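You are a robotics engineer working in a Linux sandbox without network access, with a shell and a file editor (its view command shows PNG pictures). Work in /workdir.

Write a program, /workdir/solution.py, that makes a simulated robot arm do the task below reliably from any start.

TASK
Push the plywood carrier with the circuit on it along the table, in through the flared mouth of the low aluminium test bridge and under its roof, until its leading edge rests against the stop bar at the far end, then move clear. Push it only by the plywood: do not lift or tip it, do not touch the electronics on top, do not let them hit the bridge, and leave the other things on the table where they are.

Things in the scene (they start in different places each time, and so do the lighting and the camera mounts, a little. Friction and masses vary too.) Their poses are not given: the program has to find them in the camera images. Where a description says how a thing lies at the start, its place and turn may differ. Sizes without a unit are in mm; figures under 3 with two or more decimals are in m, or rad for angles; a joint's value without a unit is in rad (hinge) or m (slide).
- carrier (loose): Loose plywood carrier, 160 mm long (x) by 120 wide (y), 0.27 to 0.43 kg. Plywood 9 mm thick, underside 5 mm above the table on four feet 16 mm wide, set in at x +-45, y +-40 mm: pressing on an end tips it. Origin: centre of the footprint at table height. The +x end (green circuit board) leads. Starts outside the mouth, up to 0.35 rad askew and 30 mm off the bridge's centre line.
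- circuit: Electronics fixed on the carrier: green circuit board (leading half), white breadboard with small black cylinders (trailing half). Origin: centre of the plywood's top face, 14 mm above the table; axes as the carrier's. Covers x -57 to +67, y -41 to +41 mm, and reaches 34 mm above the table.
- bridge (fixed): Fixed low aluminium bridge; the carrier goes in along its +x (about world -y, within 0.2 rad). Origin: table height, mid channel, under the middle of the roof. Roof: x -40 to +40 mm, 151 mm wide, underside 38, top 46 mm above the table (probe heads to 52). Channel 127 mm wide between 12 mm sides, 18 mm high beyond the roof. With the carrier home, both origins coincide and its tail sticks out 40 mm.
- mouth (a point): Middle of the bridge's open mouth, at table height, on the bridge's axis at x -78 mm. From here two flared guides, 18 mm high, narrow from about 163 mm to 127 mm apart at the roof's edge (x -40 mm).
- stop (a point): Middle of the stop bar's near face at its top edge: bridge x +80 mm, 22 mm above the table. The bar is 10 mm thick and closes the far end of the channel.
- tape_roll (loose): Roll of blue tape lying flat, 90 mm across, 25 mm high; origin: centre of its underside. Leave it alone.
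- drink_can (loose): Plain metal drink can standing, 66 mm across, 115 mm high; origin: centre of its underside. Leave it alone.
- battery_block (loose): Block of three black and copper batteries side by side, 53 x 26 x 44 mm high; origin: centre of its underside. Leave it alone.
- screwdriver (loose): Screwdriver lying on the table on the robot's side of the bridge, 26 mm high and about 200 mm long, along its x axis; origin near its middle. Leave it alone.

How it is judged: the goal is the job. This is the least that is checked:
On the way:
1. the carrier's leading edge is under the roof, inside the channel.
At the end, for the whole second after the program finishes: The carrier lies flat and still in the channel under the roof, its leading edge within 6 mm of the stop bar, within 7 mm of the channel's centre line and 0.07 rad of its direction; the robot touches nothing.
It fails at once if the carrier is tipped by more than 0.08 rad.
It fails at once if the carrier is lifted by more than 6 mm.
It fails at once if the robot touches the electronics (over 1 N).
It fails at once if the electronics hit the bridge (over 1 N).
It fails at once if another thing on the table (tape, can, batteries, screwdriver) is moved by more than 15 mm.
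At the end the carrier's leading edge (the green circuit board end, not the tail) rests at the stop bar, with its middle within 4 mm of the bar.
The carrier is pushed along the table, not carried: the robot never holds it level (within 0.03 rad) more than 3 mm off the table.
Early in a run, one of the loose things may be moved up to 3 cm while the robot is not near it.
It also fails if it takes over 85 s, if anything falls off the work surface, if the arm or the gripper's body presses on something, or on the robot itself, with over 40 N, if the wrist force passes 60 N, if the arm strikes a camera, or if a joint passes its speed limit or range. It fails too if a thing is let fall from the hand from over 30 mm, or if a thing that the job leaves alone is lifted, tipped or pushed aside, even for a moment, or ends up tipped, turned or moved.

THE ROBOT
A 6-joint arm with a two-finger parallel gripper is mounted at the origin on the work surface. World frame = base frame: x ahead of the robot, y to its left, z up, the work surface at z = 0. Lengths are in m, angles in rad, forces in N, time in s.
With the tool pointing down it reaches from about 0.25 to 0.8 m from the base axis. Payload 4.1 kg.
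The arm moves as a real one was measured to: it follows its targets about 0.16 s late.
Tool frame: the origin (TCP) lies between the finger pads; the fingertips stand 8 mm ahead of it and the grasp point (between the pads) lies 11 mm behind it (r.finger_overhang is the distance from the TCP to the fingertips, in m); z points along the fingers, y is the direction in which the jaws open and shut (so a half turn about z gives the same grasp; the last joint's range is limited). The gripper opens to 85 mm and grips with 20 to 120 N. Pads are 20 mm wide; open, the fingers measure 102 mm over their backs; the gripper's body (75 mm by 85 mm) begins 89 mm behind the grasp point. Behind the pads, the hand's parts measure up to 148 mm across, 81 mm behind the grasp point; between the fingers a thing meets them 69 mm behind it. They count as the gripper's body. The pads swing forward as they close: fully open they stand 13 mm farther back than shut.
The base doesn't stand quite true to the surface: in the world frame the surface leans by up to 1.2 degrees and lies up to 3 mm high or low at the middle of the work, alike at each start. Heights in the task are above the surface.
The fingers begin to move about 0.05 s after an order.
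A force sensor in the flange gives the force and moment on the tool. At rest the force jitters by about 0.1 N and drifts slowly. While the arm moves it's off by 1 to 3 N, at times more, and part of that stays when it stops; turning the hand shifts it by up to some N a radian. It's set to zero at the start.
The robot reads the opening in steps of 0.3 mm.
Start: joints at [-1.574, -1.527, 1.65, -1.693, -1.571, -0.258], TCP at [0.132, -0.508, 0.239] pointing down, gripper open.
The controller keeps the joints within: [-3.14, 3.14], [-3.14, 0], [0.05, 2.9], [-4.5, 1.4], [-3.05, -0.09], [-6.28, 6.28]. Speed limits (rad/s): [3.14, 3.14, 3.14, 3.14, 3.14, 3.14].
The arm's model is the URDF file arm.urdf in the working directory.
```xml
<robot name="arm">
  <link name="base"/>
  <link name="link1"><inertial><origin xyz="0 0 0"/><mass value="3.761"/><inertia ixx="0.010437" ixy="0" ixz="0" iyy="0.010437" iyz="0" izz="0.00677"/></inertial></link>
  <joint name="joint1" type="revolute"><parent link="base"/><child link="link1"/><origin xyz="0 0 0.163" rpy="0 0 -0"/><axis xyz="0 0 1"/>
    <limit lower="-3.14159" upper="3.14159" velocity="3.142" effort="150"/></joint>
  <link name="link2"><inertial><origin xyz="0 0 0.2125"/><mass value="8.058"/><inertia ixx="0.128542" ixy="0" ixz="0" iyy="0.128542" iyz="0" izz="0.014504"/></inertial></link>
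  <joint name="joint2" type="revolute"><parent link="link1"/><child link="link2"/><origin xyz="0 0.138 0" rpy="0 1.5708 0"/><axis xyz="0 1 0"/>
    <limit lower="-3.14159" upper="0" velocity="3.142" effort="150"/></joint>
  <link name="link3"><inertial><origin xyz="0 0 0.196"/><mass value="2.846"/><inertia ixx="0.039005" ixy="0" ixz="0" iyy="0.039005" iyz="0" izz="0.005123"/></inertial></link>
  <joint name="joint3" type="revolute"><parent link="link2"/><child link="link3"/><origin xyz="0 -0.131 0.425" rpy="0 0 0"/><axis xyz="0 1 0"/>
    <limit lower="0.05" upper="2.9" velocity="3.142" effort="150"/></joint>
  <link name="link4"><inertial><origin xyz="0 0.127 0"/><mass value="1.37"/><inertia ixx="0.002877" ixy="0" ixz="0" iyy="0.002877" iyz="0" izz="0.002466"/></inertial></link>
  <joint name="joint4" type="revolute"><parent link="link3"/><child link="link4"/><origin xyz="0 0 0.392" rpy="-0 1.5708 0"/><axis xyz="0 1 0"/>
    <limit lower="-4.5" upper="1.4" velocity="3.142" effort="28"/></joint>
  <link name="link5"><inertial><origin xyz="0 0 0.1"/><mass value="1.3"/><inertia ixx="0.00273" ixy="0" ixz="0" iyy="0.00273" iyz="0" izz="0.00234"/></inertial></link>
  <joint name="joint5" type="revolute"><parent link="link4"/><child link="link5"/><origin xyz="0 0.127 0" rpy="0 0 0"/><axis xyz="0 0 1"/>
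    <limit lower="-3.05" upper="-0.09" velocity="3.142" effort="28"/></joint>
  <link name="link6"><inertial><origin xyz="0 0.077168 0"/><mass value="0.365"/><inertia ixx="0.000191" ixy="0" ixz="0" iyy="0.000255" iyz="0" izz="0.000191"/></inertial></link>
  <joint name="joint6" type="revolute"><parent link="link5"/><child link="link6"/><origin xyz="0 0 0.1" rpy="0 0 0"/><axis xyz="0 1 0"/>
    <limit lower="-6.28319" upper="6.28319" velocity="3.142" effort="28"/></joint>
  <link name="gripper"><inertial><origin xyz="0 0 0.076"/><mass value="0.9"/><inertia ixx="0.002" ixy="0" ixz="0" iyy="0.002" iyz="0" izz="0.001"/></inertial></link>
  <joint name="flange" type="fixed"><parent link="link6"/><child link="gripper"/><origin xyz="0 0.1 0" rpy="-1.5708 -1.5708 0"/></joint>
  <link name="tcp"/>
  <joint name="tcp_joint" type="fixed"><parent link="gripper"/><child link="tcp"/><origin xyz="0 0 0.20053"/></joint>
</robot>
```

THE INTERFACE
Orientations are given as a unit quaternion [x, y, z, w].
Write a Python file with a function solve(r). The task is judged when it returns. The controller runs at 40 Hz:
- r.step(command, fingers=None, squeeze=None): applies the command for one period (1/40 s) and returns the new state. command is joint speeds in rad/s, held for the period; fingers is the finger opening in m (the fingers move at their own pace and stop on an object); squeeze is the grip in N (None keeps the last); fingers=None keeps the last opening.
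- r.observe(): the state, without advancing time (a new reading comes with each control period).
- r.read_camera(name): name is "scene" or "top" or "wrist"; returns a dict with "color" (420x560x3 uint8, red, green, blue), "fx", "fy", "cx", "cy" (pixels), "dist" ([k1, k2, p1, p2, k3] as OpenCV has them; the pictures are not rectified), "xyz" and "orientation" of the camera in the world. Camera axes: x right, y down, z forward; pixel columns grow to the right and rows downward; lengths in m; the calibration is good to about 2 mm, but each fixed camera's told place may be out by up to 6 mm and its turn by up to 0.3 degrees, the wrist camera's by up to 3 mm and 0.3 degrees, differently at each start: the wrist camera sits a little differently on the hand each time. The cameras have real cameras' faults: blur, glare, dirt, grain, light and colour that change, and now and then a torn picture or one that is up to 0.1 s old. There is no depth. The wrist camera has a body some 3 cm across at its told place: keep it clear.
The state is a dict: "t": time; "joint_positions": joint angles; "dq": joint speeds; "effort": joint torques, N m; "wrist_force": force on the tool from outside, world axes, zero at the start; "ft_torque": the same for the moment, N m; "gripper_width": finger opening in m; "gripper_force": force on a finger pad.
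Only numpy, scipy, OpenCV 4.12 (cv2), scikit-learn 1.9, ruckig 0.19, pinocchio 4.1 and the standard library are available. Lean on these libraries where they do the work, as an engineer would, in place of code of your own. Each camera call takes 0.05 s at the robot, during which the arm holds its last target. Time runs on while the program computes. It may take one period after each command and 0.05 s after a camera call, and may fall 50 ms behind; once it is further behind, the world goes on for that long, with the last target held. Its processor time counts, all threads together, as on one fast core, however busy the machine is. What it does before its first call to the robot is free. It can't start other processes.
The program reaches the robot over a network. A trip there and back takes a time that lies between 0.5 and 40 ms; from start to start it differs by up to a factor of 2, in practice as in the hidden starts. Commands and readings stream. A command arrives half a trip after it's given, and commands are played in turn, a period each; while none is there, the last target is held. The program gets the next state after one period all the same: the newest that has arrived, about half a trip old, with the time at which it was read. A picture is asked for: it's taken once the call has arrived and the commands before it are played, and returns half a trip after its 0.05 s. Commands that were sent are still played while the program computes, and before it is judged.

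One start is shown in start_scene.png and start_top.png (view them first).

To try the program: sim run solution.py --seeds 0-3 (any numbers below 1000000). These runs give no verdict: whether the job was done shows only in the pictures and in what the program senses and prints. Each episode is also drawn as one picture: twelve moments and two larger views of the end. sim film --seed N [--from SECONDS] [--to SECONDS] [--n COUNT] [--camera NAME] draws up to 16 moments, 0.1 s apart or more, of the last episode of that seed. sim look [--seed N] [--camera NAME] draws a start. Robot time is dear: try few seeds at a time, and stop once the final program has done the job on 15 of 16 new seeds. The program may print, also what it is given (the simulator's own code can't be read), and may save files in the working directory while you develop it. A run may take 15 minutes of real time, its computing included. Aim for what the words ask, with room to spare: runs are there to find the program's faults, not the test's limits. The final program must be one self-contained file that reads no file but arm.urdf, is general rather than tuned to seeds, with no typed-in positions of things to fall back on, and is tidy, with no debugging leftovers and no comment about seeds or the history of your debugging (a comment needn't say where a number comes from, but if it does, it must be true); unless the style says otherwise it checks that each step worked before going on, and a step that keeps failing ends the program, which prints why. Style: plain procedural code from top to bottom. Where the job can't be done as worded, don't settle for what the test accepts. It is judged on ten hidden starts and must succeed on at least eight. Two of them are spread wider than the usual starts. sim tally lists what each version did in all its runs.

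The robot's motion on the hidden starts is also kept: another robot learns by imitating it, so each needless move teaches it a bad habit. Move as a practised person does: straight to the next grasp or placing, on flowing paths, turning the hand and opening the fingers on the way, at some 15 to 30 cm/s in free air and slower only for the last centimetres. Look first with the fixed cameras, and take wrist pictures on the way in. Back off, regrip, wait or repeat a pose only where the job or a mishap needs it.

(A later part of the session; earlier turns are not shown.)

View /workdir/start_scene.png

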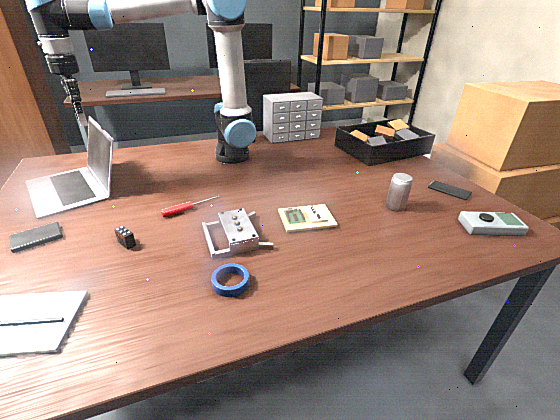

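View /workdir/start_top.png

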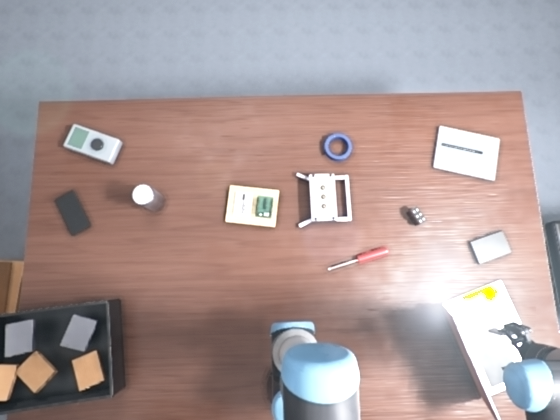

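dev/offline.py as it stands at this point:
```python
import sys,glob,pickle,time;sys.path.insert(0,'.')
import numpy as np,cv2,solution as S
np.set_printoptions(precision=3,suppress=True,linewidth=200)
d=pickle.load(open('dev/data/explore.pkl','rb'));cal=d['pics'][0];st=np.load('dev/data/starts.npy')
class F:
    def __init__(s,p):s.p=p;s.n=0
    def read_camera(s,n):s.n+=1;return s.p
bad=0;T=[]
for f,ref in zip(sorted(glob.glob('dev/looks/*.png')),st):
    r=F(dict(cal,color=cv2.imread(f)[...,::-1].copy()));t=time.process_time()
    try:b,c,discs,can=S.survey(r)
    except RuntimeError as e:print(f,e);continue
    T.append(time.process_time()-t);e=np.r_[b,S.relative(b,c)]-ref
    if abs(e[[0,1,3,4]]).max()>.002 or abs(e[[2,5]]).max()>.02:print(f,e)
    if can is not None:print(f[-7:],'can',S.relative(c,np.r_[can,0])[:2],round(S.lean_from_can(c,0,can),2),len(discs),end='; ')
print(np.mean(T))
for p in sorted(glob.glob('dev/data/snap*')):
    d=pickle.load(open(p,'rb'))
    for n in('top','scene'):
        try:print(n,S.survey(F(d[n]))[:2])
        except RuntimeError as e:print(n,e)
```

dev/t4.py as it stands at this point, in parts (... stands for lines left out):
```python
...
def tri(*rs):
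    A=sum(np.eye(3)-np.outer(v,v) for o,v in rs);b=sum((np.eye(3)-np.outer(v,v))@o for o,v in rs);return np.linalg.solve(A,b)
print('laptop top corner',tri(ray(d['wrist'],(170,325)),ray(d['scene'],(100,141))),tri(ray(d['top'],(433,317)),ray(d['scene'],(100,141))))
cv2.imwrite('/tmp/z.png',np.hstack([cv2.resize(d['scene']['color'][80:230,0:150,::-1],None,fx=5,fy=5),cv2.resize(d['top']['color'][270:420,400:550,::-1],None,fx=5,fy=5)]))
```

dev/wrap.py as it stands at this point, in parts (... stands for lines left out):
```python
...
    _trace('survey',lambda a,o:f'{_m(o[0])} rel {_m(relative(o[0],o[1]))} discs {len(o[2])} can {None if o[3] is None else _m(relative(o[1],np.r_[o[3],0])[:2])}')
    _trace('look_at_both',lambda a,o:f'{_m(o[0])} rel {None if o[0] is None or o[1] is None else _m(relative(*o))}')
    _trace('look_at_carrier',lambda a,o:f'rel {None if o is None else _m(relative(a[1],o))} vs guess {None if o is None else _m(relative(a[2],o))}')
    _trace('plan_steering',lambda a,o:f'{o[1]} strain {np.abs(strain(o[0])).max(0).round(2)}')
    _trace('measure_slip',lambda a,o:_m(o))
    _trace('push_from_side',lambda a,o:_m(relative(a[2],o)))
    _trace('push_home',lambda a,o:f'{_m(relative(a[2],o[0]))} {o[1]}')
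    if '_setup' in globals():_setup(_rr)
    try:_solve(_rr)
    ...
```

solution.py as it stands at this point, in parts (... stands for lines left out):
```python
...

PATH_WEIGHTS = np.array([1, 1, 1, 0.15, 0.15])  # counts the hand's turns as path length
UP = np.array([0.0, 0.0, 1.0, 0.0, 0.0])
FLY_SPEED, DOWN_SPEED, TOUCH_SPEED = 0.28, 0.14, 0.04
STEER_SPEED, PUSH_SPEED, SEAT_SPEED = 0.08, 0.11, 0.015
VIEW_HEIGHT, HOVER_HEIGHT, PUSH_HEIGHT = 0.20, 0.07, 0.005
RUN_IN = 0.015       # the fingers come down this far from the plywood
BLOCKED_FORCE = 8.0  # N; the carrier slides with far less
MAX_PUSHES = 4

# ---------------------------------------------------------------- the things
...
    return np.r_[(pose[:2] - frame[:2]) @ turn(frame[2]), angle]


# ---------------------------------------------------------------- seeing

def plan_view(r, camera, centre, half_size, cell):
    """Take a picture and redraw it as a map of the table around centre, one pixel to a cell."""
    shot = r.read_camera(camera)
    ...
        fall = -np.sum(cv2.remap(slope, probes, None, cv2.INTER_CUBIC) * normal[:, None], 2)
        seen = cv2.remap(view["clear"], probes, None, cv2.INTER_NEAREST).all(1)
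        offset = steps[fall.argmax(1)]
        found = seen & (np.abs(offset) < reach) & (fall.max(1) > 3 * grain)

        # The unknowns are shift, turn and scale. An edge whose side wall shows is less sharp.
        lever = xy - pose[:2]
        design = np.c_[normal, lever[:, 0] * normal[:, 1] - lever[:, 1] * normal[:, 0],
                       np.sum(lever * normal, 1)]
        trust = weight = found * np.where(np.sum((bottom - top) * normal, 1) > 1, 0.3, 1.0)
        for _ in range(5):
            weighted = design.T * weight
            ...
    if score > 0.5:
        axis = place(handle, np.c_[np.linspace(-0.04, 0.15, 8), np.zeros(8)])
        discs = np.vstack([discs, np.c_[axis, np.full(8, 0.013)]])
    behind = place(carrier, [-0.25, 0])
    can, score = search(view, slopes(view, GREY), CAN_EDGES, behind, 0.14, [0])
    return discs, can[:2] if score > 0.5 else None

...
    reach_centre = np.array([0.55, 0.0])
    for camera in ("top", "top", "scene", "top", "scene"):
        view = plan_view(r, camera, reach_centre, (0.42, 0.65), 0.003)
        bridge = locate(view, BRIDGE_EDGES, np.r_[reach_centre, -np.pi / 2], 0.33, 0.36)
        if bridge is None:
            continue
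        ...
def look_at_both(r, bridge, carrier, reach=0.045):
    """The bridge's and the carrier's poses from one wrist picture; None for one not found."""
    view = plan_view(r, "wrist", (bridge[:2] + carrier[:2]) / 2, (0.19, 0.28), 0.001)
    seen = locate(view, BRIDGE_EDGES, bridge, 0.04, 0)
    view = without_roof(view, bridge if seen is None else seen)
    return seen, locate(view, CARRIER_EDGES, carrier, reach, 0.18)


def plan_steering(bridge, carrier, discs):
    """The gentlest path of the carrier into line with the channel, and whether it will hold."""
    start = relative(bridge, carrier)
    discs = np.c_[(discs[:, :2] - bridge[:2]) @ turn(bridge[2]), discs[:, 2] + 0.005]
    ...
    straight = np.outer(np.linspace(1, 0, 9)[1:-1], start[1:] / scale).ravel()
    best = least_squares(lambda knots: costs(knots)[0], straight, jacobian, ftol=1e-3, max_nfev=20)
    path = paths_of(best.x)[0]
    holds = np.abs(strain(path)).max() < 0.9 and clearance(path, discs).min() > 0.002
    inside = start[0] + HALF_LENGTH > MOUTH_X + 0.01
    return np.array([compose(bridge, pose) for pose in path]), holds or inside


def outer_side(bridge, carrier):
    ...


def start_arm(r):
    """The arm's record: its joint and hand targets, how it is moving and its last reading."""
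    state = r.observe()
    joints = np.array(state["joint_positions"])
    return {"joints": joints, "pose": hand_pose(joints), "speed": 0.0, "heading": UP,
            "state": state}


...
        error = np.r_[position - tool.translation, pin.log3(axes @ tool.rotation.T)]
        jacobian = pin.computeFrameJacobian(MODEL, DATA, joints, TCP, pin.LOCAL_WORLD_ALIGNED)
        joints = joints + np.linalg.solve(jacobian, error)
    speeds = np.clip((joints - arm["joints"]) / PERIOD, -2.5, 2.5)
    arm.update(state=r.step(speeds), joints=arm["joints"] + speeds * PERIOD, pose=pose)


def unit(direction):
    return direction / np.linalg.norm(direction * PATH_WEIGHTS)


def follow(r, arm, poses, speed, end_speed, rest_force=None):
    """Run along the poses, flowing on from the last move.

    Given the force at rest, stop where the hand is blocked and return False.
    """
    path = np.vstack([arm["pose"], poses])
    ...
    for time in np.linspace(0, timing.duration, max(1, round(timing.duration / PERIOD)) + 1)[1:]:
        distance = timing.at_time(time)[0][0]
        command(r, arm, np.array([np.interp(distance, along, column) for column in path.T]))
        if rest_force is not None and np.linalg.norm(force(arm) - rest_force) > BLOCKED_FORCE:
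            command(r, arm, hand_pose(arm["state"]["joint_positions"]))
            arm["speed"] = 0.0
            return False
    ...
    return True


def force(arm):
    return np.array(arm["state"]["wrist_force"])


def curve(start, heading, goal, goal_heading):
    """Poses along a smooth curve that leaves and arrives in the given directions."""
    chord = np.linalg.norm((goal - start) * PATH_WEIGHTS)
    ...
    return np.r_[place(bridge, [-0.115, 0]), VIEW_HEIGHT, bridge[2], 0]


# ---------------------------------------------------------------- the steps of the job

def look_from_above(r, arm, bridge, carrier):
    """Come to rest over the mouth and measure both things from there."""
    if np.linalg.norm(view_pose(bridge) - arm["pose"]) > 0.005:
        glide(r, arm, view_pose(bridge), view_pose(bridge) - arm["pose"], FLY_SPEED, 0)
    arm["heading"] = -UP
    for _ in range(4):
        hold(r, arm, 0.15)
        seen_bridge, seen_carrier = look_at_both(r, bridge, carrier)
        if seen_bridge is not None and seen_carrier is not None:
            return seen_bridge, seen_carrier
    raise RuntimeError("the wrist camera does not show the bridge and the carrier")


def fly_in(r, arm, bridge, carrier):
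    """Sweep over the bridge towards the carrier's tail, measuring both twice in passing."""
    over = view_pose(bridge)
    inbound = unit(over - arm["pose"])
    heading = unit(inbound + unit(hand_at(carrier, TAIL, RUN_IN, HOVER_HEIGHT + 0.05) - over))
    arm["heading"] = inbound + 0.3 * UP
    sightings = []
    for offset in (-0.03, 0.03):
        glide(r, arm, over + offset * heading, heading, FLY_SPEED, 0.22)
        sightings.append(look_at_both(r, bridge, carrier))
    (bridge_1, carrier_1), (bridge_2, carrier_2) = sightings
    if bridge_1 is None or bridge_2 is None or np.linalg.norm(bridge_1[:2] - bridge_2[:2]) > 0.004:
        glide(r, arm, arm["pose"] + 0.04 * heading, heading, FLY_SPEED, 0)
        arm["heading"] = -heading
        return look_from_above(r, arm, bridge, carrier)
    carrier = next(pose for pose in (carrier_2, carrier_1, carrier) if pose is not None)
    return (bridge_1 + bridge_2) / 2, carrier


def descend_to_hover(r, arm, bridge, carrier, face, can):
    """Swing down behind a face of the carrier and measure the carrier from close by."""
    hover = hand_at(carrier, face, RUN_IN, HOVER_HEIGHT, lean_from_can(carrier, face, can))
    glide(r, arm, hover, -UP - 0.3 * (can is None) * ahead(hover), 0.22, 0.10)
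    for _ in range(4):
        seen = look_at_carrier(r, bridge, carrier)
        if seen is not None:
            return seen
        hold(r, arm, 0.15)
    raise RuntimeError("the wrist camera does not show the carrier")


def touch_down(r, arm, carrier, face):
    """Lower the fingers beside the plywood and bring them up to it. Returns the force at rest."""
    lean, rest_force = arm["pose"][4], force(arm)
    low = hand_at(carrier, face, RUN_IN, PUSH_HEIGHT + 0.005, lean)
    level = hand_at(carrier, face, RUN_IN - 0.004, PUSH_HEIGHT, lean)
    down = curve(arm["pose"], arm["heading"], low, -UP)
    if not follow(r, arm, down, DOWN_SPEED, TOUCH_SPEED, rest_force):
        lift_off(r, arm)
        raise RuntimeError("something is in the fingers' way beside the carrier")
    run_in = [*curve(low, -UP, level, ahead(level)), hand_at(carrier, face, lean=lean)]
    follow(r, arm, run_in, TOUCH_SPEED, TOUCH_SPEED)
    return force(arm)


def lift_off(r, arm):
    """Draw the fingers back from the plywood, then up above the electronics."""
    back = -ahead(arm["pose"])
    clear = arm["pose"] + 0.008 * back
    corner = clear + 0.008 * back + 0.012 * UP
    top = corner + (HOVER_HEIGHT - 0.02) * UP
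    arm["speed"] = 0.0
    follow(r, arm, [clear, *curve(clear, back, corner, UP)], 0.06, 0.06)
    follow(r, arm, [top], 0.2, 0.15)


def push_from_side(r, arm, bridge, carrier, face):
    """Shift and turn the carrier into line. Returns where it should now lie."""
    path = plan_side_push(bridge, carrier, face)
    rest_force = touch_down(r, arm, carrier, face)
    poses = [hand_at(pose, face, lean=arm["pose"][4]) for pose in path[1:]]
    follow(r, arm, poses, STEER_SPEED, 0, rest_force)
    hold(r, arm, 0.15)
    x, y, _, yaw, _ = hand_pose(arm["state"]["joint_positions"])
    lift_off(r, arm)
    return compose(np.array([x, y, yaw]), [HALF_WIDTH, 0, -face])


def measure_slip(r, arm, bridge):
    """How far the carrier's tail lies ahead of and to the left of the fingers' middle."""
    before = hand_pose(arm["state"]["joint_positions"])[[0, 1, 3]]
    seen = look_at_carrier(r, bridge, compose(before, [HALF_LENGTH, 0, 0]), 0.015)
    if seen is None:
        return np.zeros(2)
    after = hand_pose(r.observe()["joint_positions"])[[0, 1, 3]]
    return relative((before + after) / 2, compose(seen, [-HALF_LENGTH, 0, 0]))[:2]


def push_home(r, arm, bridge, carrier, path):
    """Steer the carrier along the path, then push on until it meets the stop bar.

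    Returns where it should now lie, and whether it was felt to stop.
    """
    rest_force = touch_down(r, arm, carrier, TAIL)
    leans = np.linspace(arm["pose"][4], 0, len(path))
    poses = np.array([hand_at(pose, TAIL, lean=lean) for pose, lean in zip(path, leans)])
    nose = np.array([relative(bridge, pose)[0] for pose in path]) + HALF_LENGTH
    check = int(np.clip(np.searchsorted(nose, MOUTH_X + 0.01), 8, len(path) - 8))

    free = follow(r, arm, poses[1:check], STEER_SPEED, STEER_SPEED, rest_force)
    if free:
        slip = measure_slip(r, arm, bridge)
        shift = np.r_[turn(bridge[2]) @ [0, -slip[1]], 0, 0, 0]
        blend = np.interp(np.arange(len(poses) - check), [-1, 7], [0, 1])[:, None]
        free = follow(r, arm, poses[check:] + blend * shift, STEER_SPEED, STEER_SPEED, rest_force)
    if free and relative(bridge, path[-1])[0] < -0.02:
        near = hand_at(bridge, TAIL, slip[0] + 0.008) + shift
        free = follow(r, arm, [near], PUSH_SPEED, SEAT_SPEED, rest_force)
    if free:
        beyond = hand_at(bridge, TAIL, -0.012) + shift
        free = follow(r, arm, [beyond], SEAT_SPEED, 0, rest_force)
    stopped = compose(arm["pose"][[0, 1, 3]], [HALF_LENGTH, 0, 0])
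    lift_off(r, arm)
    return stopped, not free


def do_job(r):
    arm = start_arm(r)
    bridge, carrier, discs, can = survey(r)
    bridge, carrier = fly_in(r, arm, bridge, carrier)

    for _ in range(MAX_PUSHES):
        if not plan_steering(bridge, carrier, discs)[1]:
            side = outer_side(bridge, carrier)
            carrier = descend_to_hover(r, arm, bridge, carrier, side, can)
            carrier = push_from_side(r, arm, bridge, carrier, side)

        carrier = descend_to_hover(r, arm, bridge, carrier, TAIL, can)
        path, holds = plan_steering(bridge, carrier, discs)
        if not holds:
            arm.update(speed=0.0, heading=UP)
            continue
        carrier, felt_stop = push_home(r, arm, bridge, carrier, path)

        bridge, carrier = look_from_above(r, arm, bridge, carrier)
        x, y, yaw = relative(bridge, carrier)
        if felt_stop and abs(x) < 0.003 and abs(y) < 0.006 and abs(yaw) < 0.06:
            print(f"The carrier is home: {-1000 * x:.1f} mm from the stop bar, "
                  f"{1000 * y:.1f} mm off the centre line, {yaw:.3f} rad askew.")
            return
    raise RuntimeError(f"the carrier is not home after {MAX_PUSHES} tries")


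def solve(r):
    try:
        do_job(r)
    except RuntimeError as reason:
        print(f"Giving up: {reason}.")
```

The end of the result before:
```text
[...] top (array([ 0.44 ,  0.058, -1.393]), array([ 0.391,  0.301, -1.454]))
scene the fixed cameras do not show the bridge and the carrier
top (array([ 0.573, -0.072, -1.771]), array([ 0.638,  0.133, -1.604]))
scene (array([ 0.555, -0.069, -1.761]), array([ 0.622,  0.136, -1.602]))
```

```bash
cd /workdir; cat solution.py dev/wrap.py > dev/traced.py; sim run dev/traced.py --seeds 158
```

```text
seed 158: ran (16.58 s, 0.12 s of it while the program computed)
  peaks (forces smoothed over 0.04 s; joint_speed as a share of its limit): {'wrist_N': 10.02, 'joint_speed': 0.42}
  printed:
    0.17 survey [  558.2    11.8 -1532. ] rel [-218.2   28.8  342.2] discs 9 can None
    3.15 look_at_both [  561.9    17.1 -1522.6] rel [-215.5   29.   338.6]
    3.45 look_at_both [  562.4    17.  -1523. ] rel [-216.    29.3  339.1]
    3.45 plan_steering False strain [0.59 0.93]
    4.88 look_at_carrier rel [-215.8   31.9  333.8] vs guess [ 0.9  2.2 -5.2]
    7.72 push_from_side [-210.8    1.1    5.8]
    9.32 look_at_carrier rel [-212.9    1.2    6.1] vs guess [-2.1  0.1  0.3]
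    9.32 plan_steering True strain [0.02 0.03]
    11.18 look_at_carrier rel [-162.8    0.8   -3.9] vs guess [-1.   0.1 -0.5]
    11.18 measure_slip [-3.2  0.2]
    14.33 push_home [ 2.6 -0.2  0.2] True
    15.28 look_at_both [  561.7    15.2 -1527. ] rel [-0.5 -0.   1.8]
    The carrier is home: 0.5 mm from the stop bar, -0.0 mm off the centre line, 0.002 rad askew.
seed 158 drawn, picture: /workdir/pics/film_5_158.png
1 run
```

View /workdir/pics/film_5_158.png

```bash
cd /workdir; cat > dev/show.py <<'E'
import sys,glob,pickle;sys.path.insert(0,'.')
import numpy as np,cv2
np.set_printoptions(precision=1,suppress=True,linewidth=200)
f=sorted(glob.glob('dev/data/run_*'))[int(sys.argv[1])];d=pickle.load(open(f,'rb'));L=d['log']
t=L[:,0];dt=np.maximum(np.diff(t),1e-3);v=np.linalg.norm(np.diff(L[:,1:4],axis=0),axis=1)/dt
def plot(ys,lo,hi,label):
    im=np.full((180,1680,3),255,np.uint8)
    for s in range(int(t[-1])+1):x=int(s/t[-1]*1679);cv2.line(im,(x,0),(x,180),(220,220,220));cv2.putText(im,str(s),(x,175),0,.4,(0,0,0))
    for y,c in zip(ys,[(0,0,255),(0,150,0),(255,0,0),(0,0,0),(200,0,200),(0,200,200)]):
        cv2.polylines(im,[np.c_[t[-len(y):]/t[-1]*1679,179-(y-lo)/(hi-lo)*179].astype('i4')],False,c)
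    cv2.putText(im,f'{label} {lo}..{hi}',(5,15),0,.5,(0,0,0));im[-1]=0;return im
w=[p['color'][...,::-1] for p in d['pics'] if p['name']=='wrist'][:8]
w=[cv2.resize(x,(420,315),interpolation=cv2.INTER_AREA) for x in w];w+=[w[0]*0]*(8-len(w))
cv2.imwrite('/tmp/z.png',np.vstack([plot([v,L[:,3]],0,.32,'speed,z'),plot([L[:,3]],0,.02,'z'),plot(L[:,6:9].T,-12,12,'force'),plot(L[:,9:].T,-1.5,1.5,'cmd'),np.hstack(w[:4]),np.hstack(w[4:])]))
print([(c[0],round(c[2]*1e3)) for c in d['calls']])
E
python dev/show.py -1
```

View /tmp/z.png

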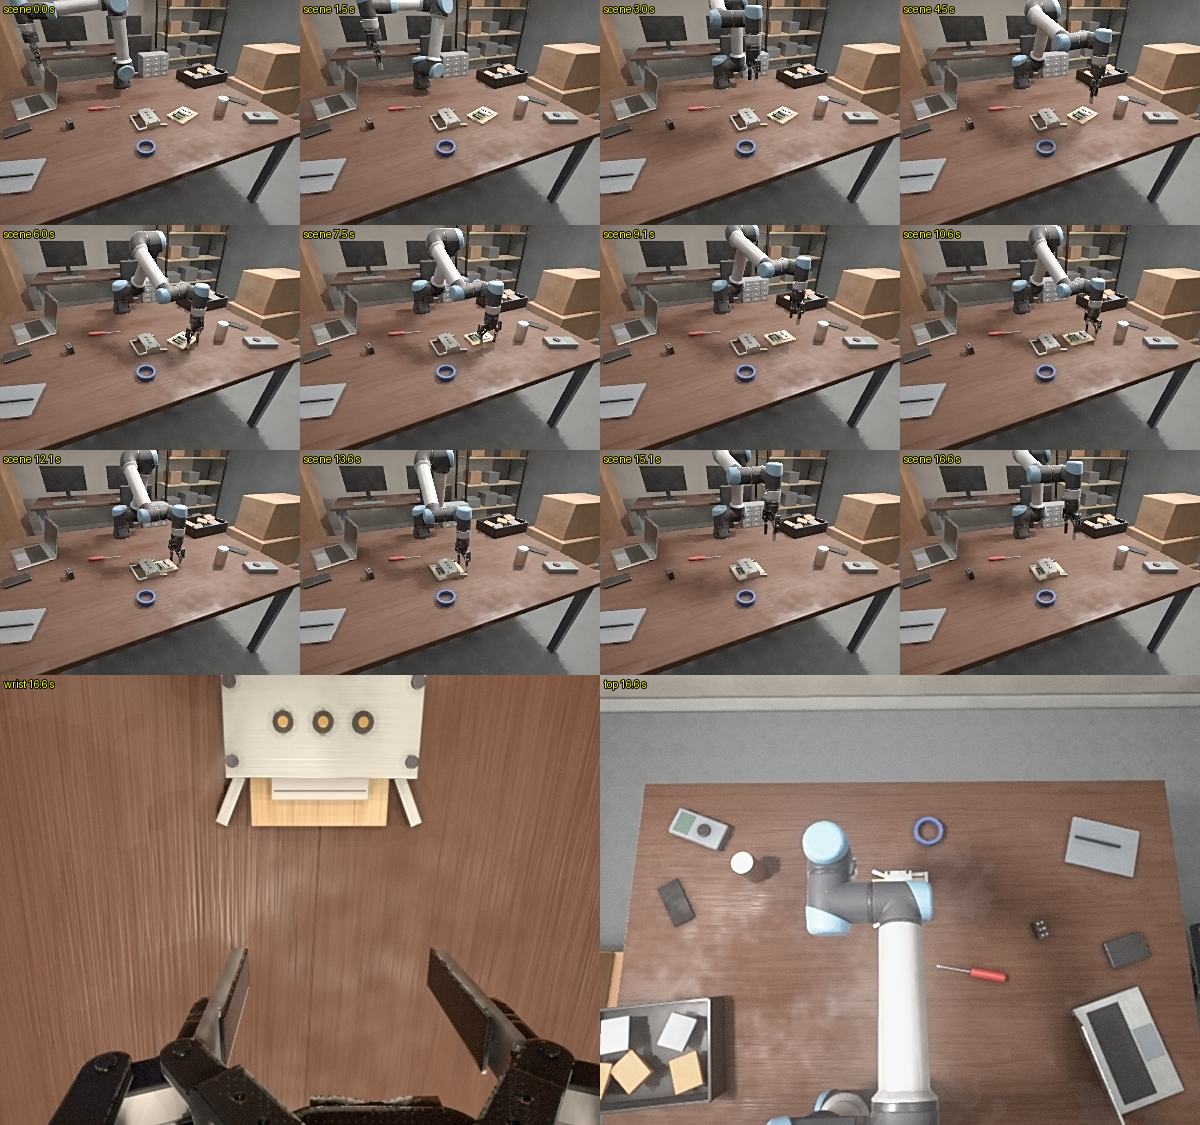

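```text
[('locate', 156), ('locate', 86), ('survey', 402), ('locate', 17), ('locate', 20), ('look_at_both', 47), ('locate', 18), ('locate', 28), ('look_at_both', 62), ('plan_steering', 36), ('locate', 29), ('look_at_carrier', 40), ('push_from_side', 129), ('locate', 27), ('look_at_carrier', 41), ('plan_steering', 10), ('locate', 24), ('look_at_carrier', 37), ('measure_slip', 39), ('push_home', 256), ('locate', 19), ('locate', 29), ('look_at_both', 64)]
```

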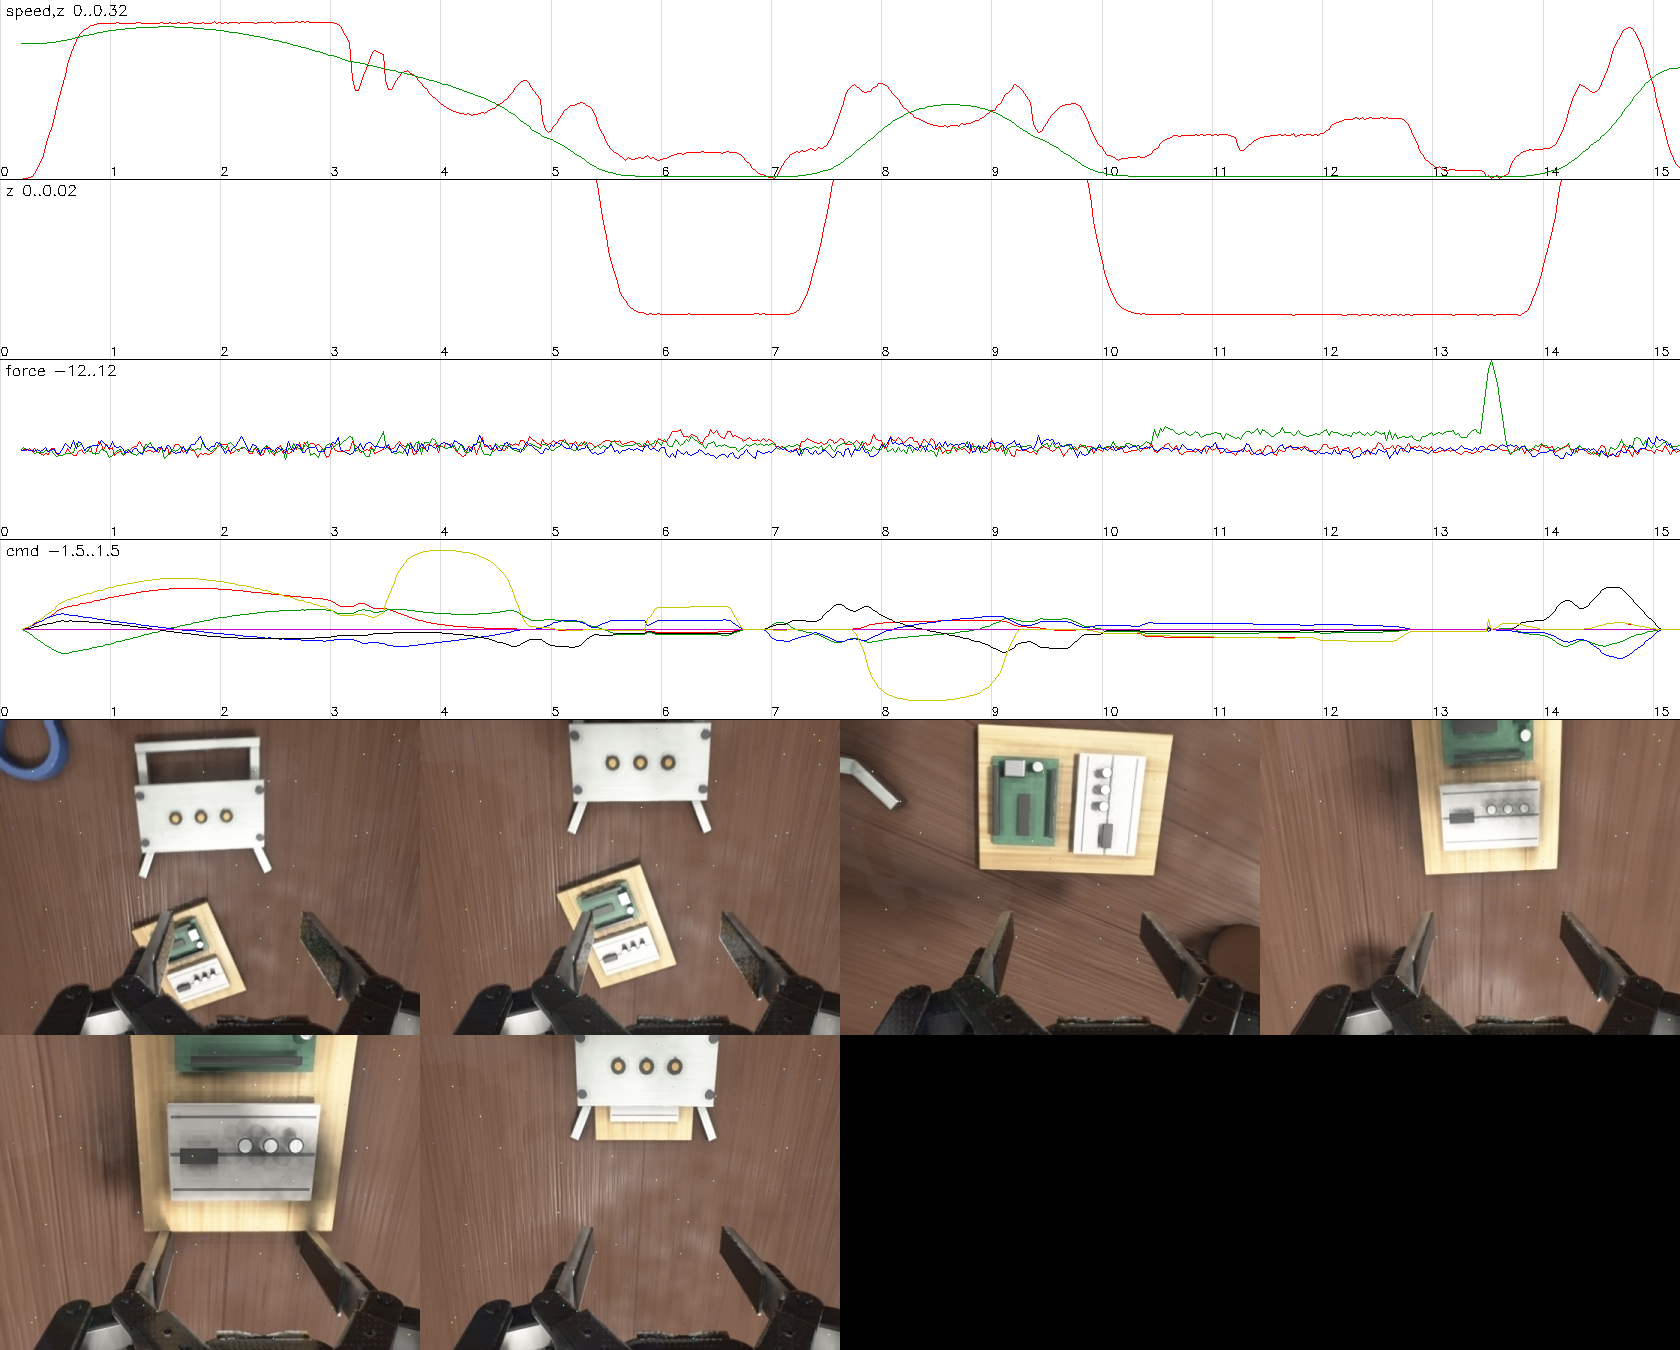

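```bash
cd /workdir; python - <<'E'
s=open('solution.py').read()
def rep(a,b):
    global s
    assert s.count(a)==1,a
    s=s.replace(a,b)
rep('''        lever = xy - pose[:2]
        design = np.c_[normal, lever[:, 0] * normal[:, 1] - lever[:, 1] * normal[:, 0],
                       np.sum(lever * normal, 1)]
''','''        lever = xy - pose[:2]
        design = np.c_[normal, lever[:, 0] * normal[:, 1] - lever[:, 1] * normal[:, 0],
                       np.sum((xy - xy[found].mean(0)) * normal, 1)]
''')
rep('''(fall.max(1) > 3 * grain)
''','''(fall.max(1) > 3 * grain)
        if found.sum() < 15:
            return None
''')
rep('''    behind = place(carrier, [-0.25, 0])
    can, score = search(view, slopes(view, GREY), CAN_EDGES, behind, 0.14, [0])''',
'''    tail = place(carrier, [-HALF_LENGTH, 0])
    can, score = search(view, slopes(view, GREY), CAN_EDGES, tail, 0.2, [0])''')
rep("-np.pi / 2], 0.33, 0.36)","-np.pi / 2], 0.36, 0.42)")
rep("seen = locate(view, BRIDGE_EDGES, bridge, 0.04, 0)","seen = locate(view, BRIDGE_EDGES, bridge, reach, 0)")
rep('''"""The gentlest path of the carrier into line with the channel, and whether it will hold."""''',
'''"""The gentlest path of the carrier into line with the channel, and its peak strain."""''')
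rep('''    holds = np.abs(strain(path)).max() < 0.9 and clearance(path, discs).min() > 0.002
    inside = start[0] + HALF_LENGTH > MOUTH_X + 0.01
    return np.array([compose(bridge, pose) for pose in path]), holds or inside
''','''    peak = np.abs(strain(path)).max() if clearance(path, discs).min() > 0.001 else np.inf
    if start[0] + HALF_LENGTH > MOUTH_X + 0.015:
        peak = 0.0  # the nose is already between the guides, and they lead it in
    return np.array([compose(bridge, pose) for pose in path]), peak
''')
rep('''

# ---------------------------------------------------------------- seeing''','''

def agree(first, second, distance):
    """Whether two sightings were both made and show the same pose."""
    return (first is not None and second is not None and abs(first[2] - second[2]) < 0.05
            and np.linalg.norm(first[:2] - second[:2]) < distance)


# ---------------------------------------------------------------- seeing''')
rep('''    """The arm's record: its joint and hand targets, how it is moving and its last reading."""''',
'''    """The arm's record: its joint and hand targets, how it is moving and what it senses."""''')
rep('''            "state": state}''','''            "state": state, "mean_force": np.zeros(3)}''')
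rep('''    speeds = np.clip((joints - arm["joints"]) / PERIOD, -2.5, 2.5)
    arm.update(state=r.step(speeds), joints=arm["joints"] + speeds * PERIOD, pose=pose)
''','''    if np.any(joints < MODEL.lowerPositionLimit) or np.any(joints > MODEL.upperPositionLimit):
        raise RuntimeError("the hand's way leads out of the arm's reach")
    speeds = np.clip((joints - arm["joints"]) / PERIOD, -2.5, 2.5)
    state = r.step(speeds)
    arm.update(state=state, joints=arm["joints"] + speeds * PERIOD, pose=pose,
               mean_force=0.8 * arm["mean_force"] + 0.2 * np.asarray(state["wrist_force"]))
''')
rep('''def follow(r, arm, poses, speed, end_speed, rest_force=None):
    """Run along the poses, flowing on from the last move.

    Given the force at rest, stop where the hand is blocked and return False.''',
'''def follow(r, arm, poses, speed, end_speed, free_force=None):
    """Run along the poses, flowing on from the last move.

    Given the force read in free air, stop where the hand is blocked and return False.''')
rep('''        if rest_force is not None and np.linalg.norm(force(arm) - rest_force) > BLOCKED_FORCE:
''','''        force = arm["state"]["wrist_force"]
        if free_force is not None and np.linalg.norm(force - free_force) > BLOCKED_FORCE:
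''')
rep('''def force(arm):
    return np.array(arm["state"]["wrist_force"])


''','')
s=s[:s.index('# ---------------------------------------------------------------- the steps')]+'''# ---------------------------------------------------------------- the steps of the job

def look_from_above(r, arm, bridge, carrier):
    """Come to rest over the mouth and measure both things, until two pictures agree."""
    over = view_pose(bridge)
    glide(r, arm, over, over - arm["pose"], FLY_SPEED, 0)
    arm["heading"] = -UP
    last = None, None
    for reach in (0.045, 0.045, 0.045, 0.08, 0.08, 0.08):
        hold(r, arm, 0.075)
        seen = look_at_both(r, bridge, carrier, reach)
        if agree(seen[0], last[0], 0.003) and agree(seen[1], last[1], 0.003):
            return seen
        last = seen
    raise RuntimeError("the wrist camera does not show the bridge and the carrier")


def fly_in(r, arm, bridge, carrier):
    """Sweep over the bridge towards the carrier's tail, measuring both twice in passing."""
    over = view_pose(bridge)
    inbound = unit(over - arm["pose"])
    heading = unit(inbound + unit(hand_at(carrier, TAIL, RUN_IN, HOVER_HEIGHT + 0.05) - over))
    arm["heading"] = inbound + 0.3 * UP  # arch over the clutter beside the start
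    sightings = []
    for offset in (-0.035, 0.025):
        glide(r, arm, over + offset * heading, heading, FLY_SPEED, SWING_SPEED)
        sightings.append(look_at_both(r, bridge, carrier))
    (bridge_1, carrier_1), (bridge_2, carrier_2) = sightings
    carrier = next(pose for pose in (carrier_2, carrier_1, carrier) if pose is not None)
    if agree(bridge_1, bridge_2, 0.004):
        return (bridge_1 + bridge_2) / 2, carrier
    follow(r, arm, [arm["pose"] + 0.04 * heading], SWING_SPEED, 0)
    arm["heading"] = -heading
    return look_from_above(r, arm, bridge, carrier)


def swing_down(r, arm, bridge, carrier, face, can):
    """Swing down behind a face of the carrier and measure the carrier from close by.

    A sighting that differs from what was expected has to be confirmed by another.
    """
    hover = hand_at(carrier, face, RUN_IN, HOVER_HEIGHT, lean_from_can(carrier, face, can))
    glide(r, arm, hover, -UP, SWING_SPEED, DOWN_SPEED)
    expected = carrier
    for _ in range(6):
        seen = look_at_carrier(r, bridge, carrier)
        if agree(seen, expected, 0.007):
            return seen
        if seen is not None:
            expected = seen
        hold(r, arm, 0.075)
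    raise RuntimeError("the wrist camera does not show the carrier")


def touch_down(r, arm, carrier, face, can):
    """Lower the fingers beside the plywood and bring them up to it. False if they are blocked."""
    lean = lean_from_can(carrier, face, can)
    low = hand_at(carrier, face, RUN_IN, PUSH_HEIGHT + 0.005, lean)
    level = hand_at(carrier, face, RUN_IN - 0.004, PUSH_HEIGHT, lean)
    down = curve(arm["pose"], -UP, low, -UP)
    if not follow(r, arm, down, DOWN_SPEED, TOUCH_SPEED, arm["mean_force"]):
        follow(r, arm, [arm["pose"] + HOVER_HEIGHT * UP], DOWN_SPEED, DOWN_SPEED)
        return False
    run_in = [*curve(low, -UP, level, ahead(level)), hand_at(carrier, face, lean=lean)]
    follow(r, arm, run_in, TOUCH_SPEED, TOUCH_SPEED)
    return True


def lift_off(r, arm):
    """Draw the fingers back from the plywood, then up above the electronics."""
    back = -ahead(arm["pose"])
    clear = arm["pose"] + 0.007 * back
    rising = clear + 0.008 * back + 0.012 * UP
    arm["speed"] = 0.0
    follow(r, arm, [clear, *curve(clear, back, rising, UP)], 0.07, 0.07)
    follow(r, arm, [rising + 0.05 * UP], SWING_SPEED, SWING_SPEED)


def carrier_at_fingers(hand, face):
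    depth = HALF_LENGTH if face == TAIL else HALF_WIDTH
    return compose(hand[[0, 1, 3]], [depth, 0, -face])


def push_from_side(r, arm, bridge, carrier, face):
    """Shift and turn the carrier into line. Returns where it should now lie."""
    path = plan_side_push(bridge, carrier, face)
    poses = [hand_at(pose, face, lean=arm["pose"][4]) for pose in path[1:]]
    follow(r, arm, poses, STEER_SPEED, 0, arm["mean_force"])
    hold(r, arm, 0.15)
    return carrier_at_fingers(hand_pose(arm["state"]["joint_positions"]), face)


def measure_slip(r, arm, bridge):
    """The pose of the carrier's tail relative to the fingers; zero if the picture is no use."""
    before = hand_pose(arm["state"]["joint_positions"])
    seen = look_at_carrier(r, bridge, carrier_at_fingers(before, TAIL), 0.025)
    if seen is None:
        return np.zeros(3)
    hand = (before + hand_pose(r.observe()["joint_positions"])) / 2
    return relative(hand[[0, 1, 3]], compose(seen, [-HALF_LENGTH, 0, 0]))


def push_home(r, arm, bridge, path):
    """Steer the carrier along the path and push on to the stop bar. True if it is felt to stop."""
    free_force = arm["mean_force"]
    leans = np.linspace(arm["pose"][4], 0, len(path))
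    poses = np.array([hand_at(pose, TAIL, lean=lean) for pose, lean in zip(path, leans)])
    xs = np.array([relative(bridge, pose)[0] for pose in path])
    shift = np.zeros(5)

    if xs[0] + HALF_LENGTH < THROAT_X:
        # In the mouth, check that the carrier is following and make up for any sideways slip.
        mouth = np.clip(np.searchsorted(xs + HALF_LENGTH, MOUTH_X + 0.01), 8, len(path) - 8)
        if not follow(r, arm, poses[1:mouth], STEER_SPEED, STEER_SPEED, free_force):
            return False
        slip = measure_slip(r, arm, bridge)
        if abs(slip[1]) > 0.012 or abs(slip[2]) > 0.15:
            return False
        shift[:2] = turn(bridge[2]) @ [0, -slip[1]]
        blend = np.minimum(np.arange(len(path) - mouth) + 1, 8)[:, None] / 8
        poses = poses[mouth:] + blend * shift
        if not follow(r, arm, poses, STEER_SPEED, STEER_SPEED, free_force):
            return False
    elif xs[0] < -0.04 and not follow(r, arm, poses[1:], TOUCH_SPEED, TOUCH_SPEED, free_force):
        return False

    near, beyond = [hand_at(bridge, TAIL, gap) + shift for gap in (0.006, -0.012)]
    if xs[0] < -0.012 and not follow(r, arm, [near], PUSH_SPEED, SEAT_SPEED, free_force):
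        return True
    return not follow(r, arm, [beyond], SEAT_SPEED, 0, free_force)


def do_job(r):
    arm = start_arm(r)
    bridge, carrier, discs, can = survey(r)
    bridge, carrier = fly_in(r, arm, bridge, carrier)

    for _ in range(MAX_TRIES):
        if plan_steering(bridge, carrier, discs)[1] > 1.0:
            side = outer_side(bridge, carrier)
            carrier = swing_down(r, arm, bridge, carrier, side, can)
            if not touch_down(r, arm, carrier, side, can):
                continue
            carrier = push_from_side(r, arm, bridge, carrier, side)
            lift_off(r, arm)

        carrier = swing_down(r, arm, bridge, carrier, TAIL, can)
        path, peak_strain = plan_steering(bridge, carrier, discs)
        if peak_strain > 1.25:
            follow(r, arm, [arm["pose"] - 0.015 * UP], DOWN_SPEED, 0)
            arm["heading"] = UP
            continue
        if not touch_down(r, arm, carrier, TAIL, can):
            continue
        felt_stop = push_home(r, arm, bridge, path)
        carrier = carrier_at_fingers(arm["pose"], TAIL)
        lift_off(r, arm)

        bridge, carrier = look_from_above(r, arm, bridge, carrier)
        x, y, yaw = relative(bridge, carrier)
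        if felt_stop and abs(x) < 0.003 and abs(y) < 0.006 and abs(yaw) < 0.06:
            print(f"The carrier is home: {1000 * x:+.1f} mm along the channel, "
                  f"{1000 * y:+.1f} mm across it, {yaw:+.3f} rad askew.")
            return
    raise RuntimeError(f"the carrier is not home after {MAX_TRIES} tries")


def solve(r):
    try:
        do_job(r)
    except RuntimeError as reason:
        print(f"Giving up: {reason}.")
'''
rep("MAX_PUSHES = 4","MAX_TRIES = 4")
rep("FLY_SPEED, DOWN_SPEED, TOUCH_SPEED = 0.28, 0.14, 0.04","FLY_SPEED, SWING_SPEED, DOWN_SPEED, TOUCH_SPEED = 0.28, 0.23, 0.14, 0.04")
open('solution.py','w').write(s)
s=open('dev/wrap.py').read()
rep("""f'{_m(relative(a[2],o[0]))} {o[1]}'""","""f'{_m(relative(a[2],carrier_at_fingers(a[1]["pose"],0)))} {o}'""")
rep("f'{o[1]} strain","f'{o[1]:.2f} strain")
open('dev/wrap.py','w').write(s)
E
OMP_NUM_THREADS=1 python dev/offline.py; cat solution.py dev/wrap.py > dev/traced.py; sim run dev/traced.py --seeds 158;  sim run dev/traced.py --seeds 125; python dev/show.py -1
```

View /tmp/z.png

```text
001.png can [-0.159  0.19 ] 0.0 8; 002.png can [-0.278  0.006] 0.0 8; 008.png can [-0.225  0.055] 0.0 9; 011.png can [-0.233  0.102] 0.0 9; 013.png can [-0.195  0.068] 0.05 8; 104.png can [-0.177 -0.097] 0.02 9; 105.png can [-0.217  0.101] 0.0 8; 112.png can [-0.249 -0.05 ] 0.0 9; 113.png can [-0.248 -0.071] 0.0 9; 119.png can [-0.192 -0.171] 0.0 9; 122.png can [-0.024 -0.   ] 0.3 9; 123.png can [-0.237 -0.1  ] 0.0 9; 125.png can [-0.169  0.027] 0.3 8; 127.png can [-0.02  -0.017] 0.3 9; 128.png can [-0.194  0.103] 0.0 9; 131.png can [-0.211 -0.048] 0.03 9; 133.png can [-0.185  0.202] 0.0 8; 134.png can [-0.229  0.09 ] 0.0 1; 141.png can [-0.172 -0.071] 0.15 9; 143.png can [-0.196  0.027] 0.16 8; 153.png can [-0.177  0.194] 0.0 8; 155.png can [-0.172  0.196] 0.0 8; 157.png can [-0.195  0.064] 0.07 8; 158.png can [-0.185  0.14 ] 0.0 9; 161.png can [-0.233 -0.025] 0.0 9; 163.png can [-0.236 -0.019] 0.0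 9; 167.png can [-0.204  0.048] 0.07 9; 169.png can [-0.192  0.059] 0.1 9; 170.png can [-0.178 -0.082] 0.08 9; 171.png can [-0.189  0.115] 0.0 8; 172.png can [-0.255  0.07 ] 0.0 9; 173.png can [-0.189 -0.021] 0.2 9; 175.png can [-0.28  0.05] 0.0 8; 176.png can [-0.258  0.041] 0.0 9; 178.png can [-0.233  0.056] 0.0 9; 179.png can [-0.24   0.031] 0.0 9; 0.3563432330851064
top (array([ 0.44 ,  0.058, -1.392]), array([ 0.391,  0.301, -1.454]))
scene the fixed cameras do not show the bridge and the carrier
top (array([ 0.573, -0.072, -1.771]), array([ 0.638,  0.133, -1.604]))
scene (array([ 0.555, -0.07 , -1.762]), array([ 0.622,  0.136, -1.601]))
seed 158: ran (12.23 s, 0.07 s of it while the program computed)
  peaks (forces smoothed over 0.04 s; joint_speed as a share of its limit): {'wrist_N': 11.42, 'joint_speed': 0.27}
  printed:
    0.12 survey [  558.2    11.5 -1531.8] rel [-218.6   28.9  341.9] discs 9 can [-186.6  141.9]
    3.08 look_at_both [  561.8    17.  -1524.7] rel [-216.    28.7  341.3]
    3.38 look_at_both [  562.4    17.4 -1522.3] rel [-215.4   29.3  339. ]
    3.38 plan_steering 0.93 strain [0.59 0.93]
    4.47 look_at_carrier rel [-216.5   30.5  339.9] vs guess [-0.5  1.3 -0.3]
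    4.47 plan_steering 0.93 strain [0.6  0.93]
    6.67 look_at_carrier rel [-161.8   20.9   -5.2] vs guess [ 0.4  1.6 25.5]
    6.67 measure_slip [-1.3 -0.4 31.5]
    9.18 push_home [2.8 0.5 0.3] True
    10.81 look_at_both [  561.7    15.4 -1525.3] rel [-0.4 -0.2  0.4]
    10.93 look_at_both [  561.8    15.2 -1523.9] rel [-0.6 -0.3 -0.7]
    The carrier is home: -0.6 mm along the channel, -0.3 mm across it, -0.001 rad askew.
seed 158 drawn, picture: /workdir/pics/film_6_158.png
1 run
seed 125: ran (12.72 s, 0.07 s of it while the program computed)
  peaks (forces smoothed over 0.04 s; joint_speed as a share of its limit): {'wrist_N': 12.01, 'joint_speed': 0.28}
  printed:
    0.12 survey [  559.7    -4.1 -1697.4] rel [-263.8   16.8  259.8] discs 8 can [-169.2   28.3]
    3.07 look_at_both [  566.2    -2.6 -1693.6] rel [-260.9   16.5  262.9]
    3.38 look_at_both [  566.6    -2.  -1693.8] rel [-260.3   16.4  261.4]
    3.38 plan_steering 0.52 strain [0.23 0.52]
    4.67 look_at_carrier rel [-261.8   17.4  259.6] vs guess [-0.9  1.  -1.7]
    4.67 plan_steering 0.52 strain [0.23 0.52]
    7.30 look_at_carrier rel [-160.5    9.   -51. ] vs guess [ 1.5 -0.5 -4.7]
    7.30 measure_slip [-0.4  0.2 -4.3]
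    9.68 push_home [ 1.6 -0.2  0.3] True
    11.30 look_at_both [  565.8    -4.1 -1696.5] rel [-0.4  0.2  0.1]
    11.43 look_at_both [  565.8    -4.6 -1696.1] rel [-0.9  0.3  0.7]
    The carrier is home: -0.9 mm along the channel, +0.3 mm across it, +0.001 rad askew.
seed 125 drawn, picture: /workdir/pics/film_7_125.png
1 run
[('locate', 151), ('locate', 88), ('survey', 401), ('locate', 22), ('locate', 27), ('look_at_both', 66), ('locate', 19), ('locate', 20), ('look_at_both', 51), ('plan_steering', 13), ('locate', 28), ('look_at_carrier', 41), ('plan_steering', 16), ('locate', 28), ('look_at_carrier', 38), ('measure_slip', 40), ('push_home', 234), ('locate', 19), ('locate', 22), ('look_at_both', 54), ('locate', 15), ('locate', 21), ('look_at_both', 47)]
```

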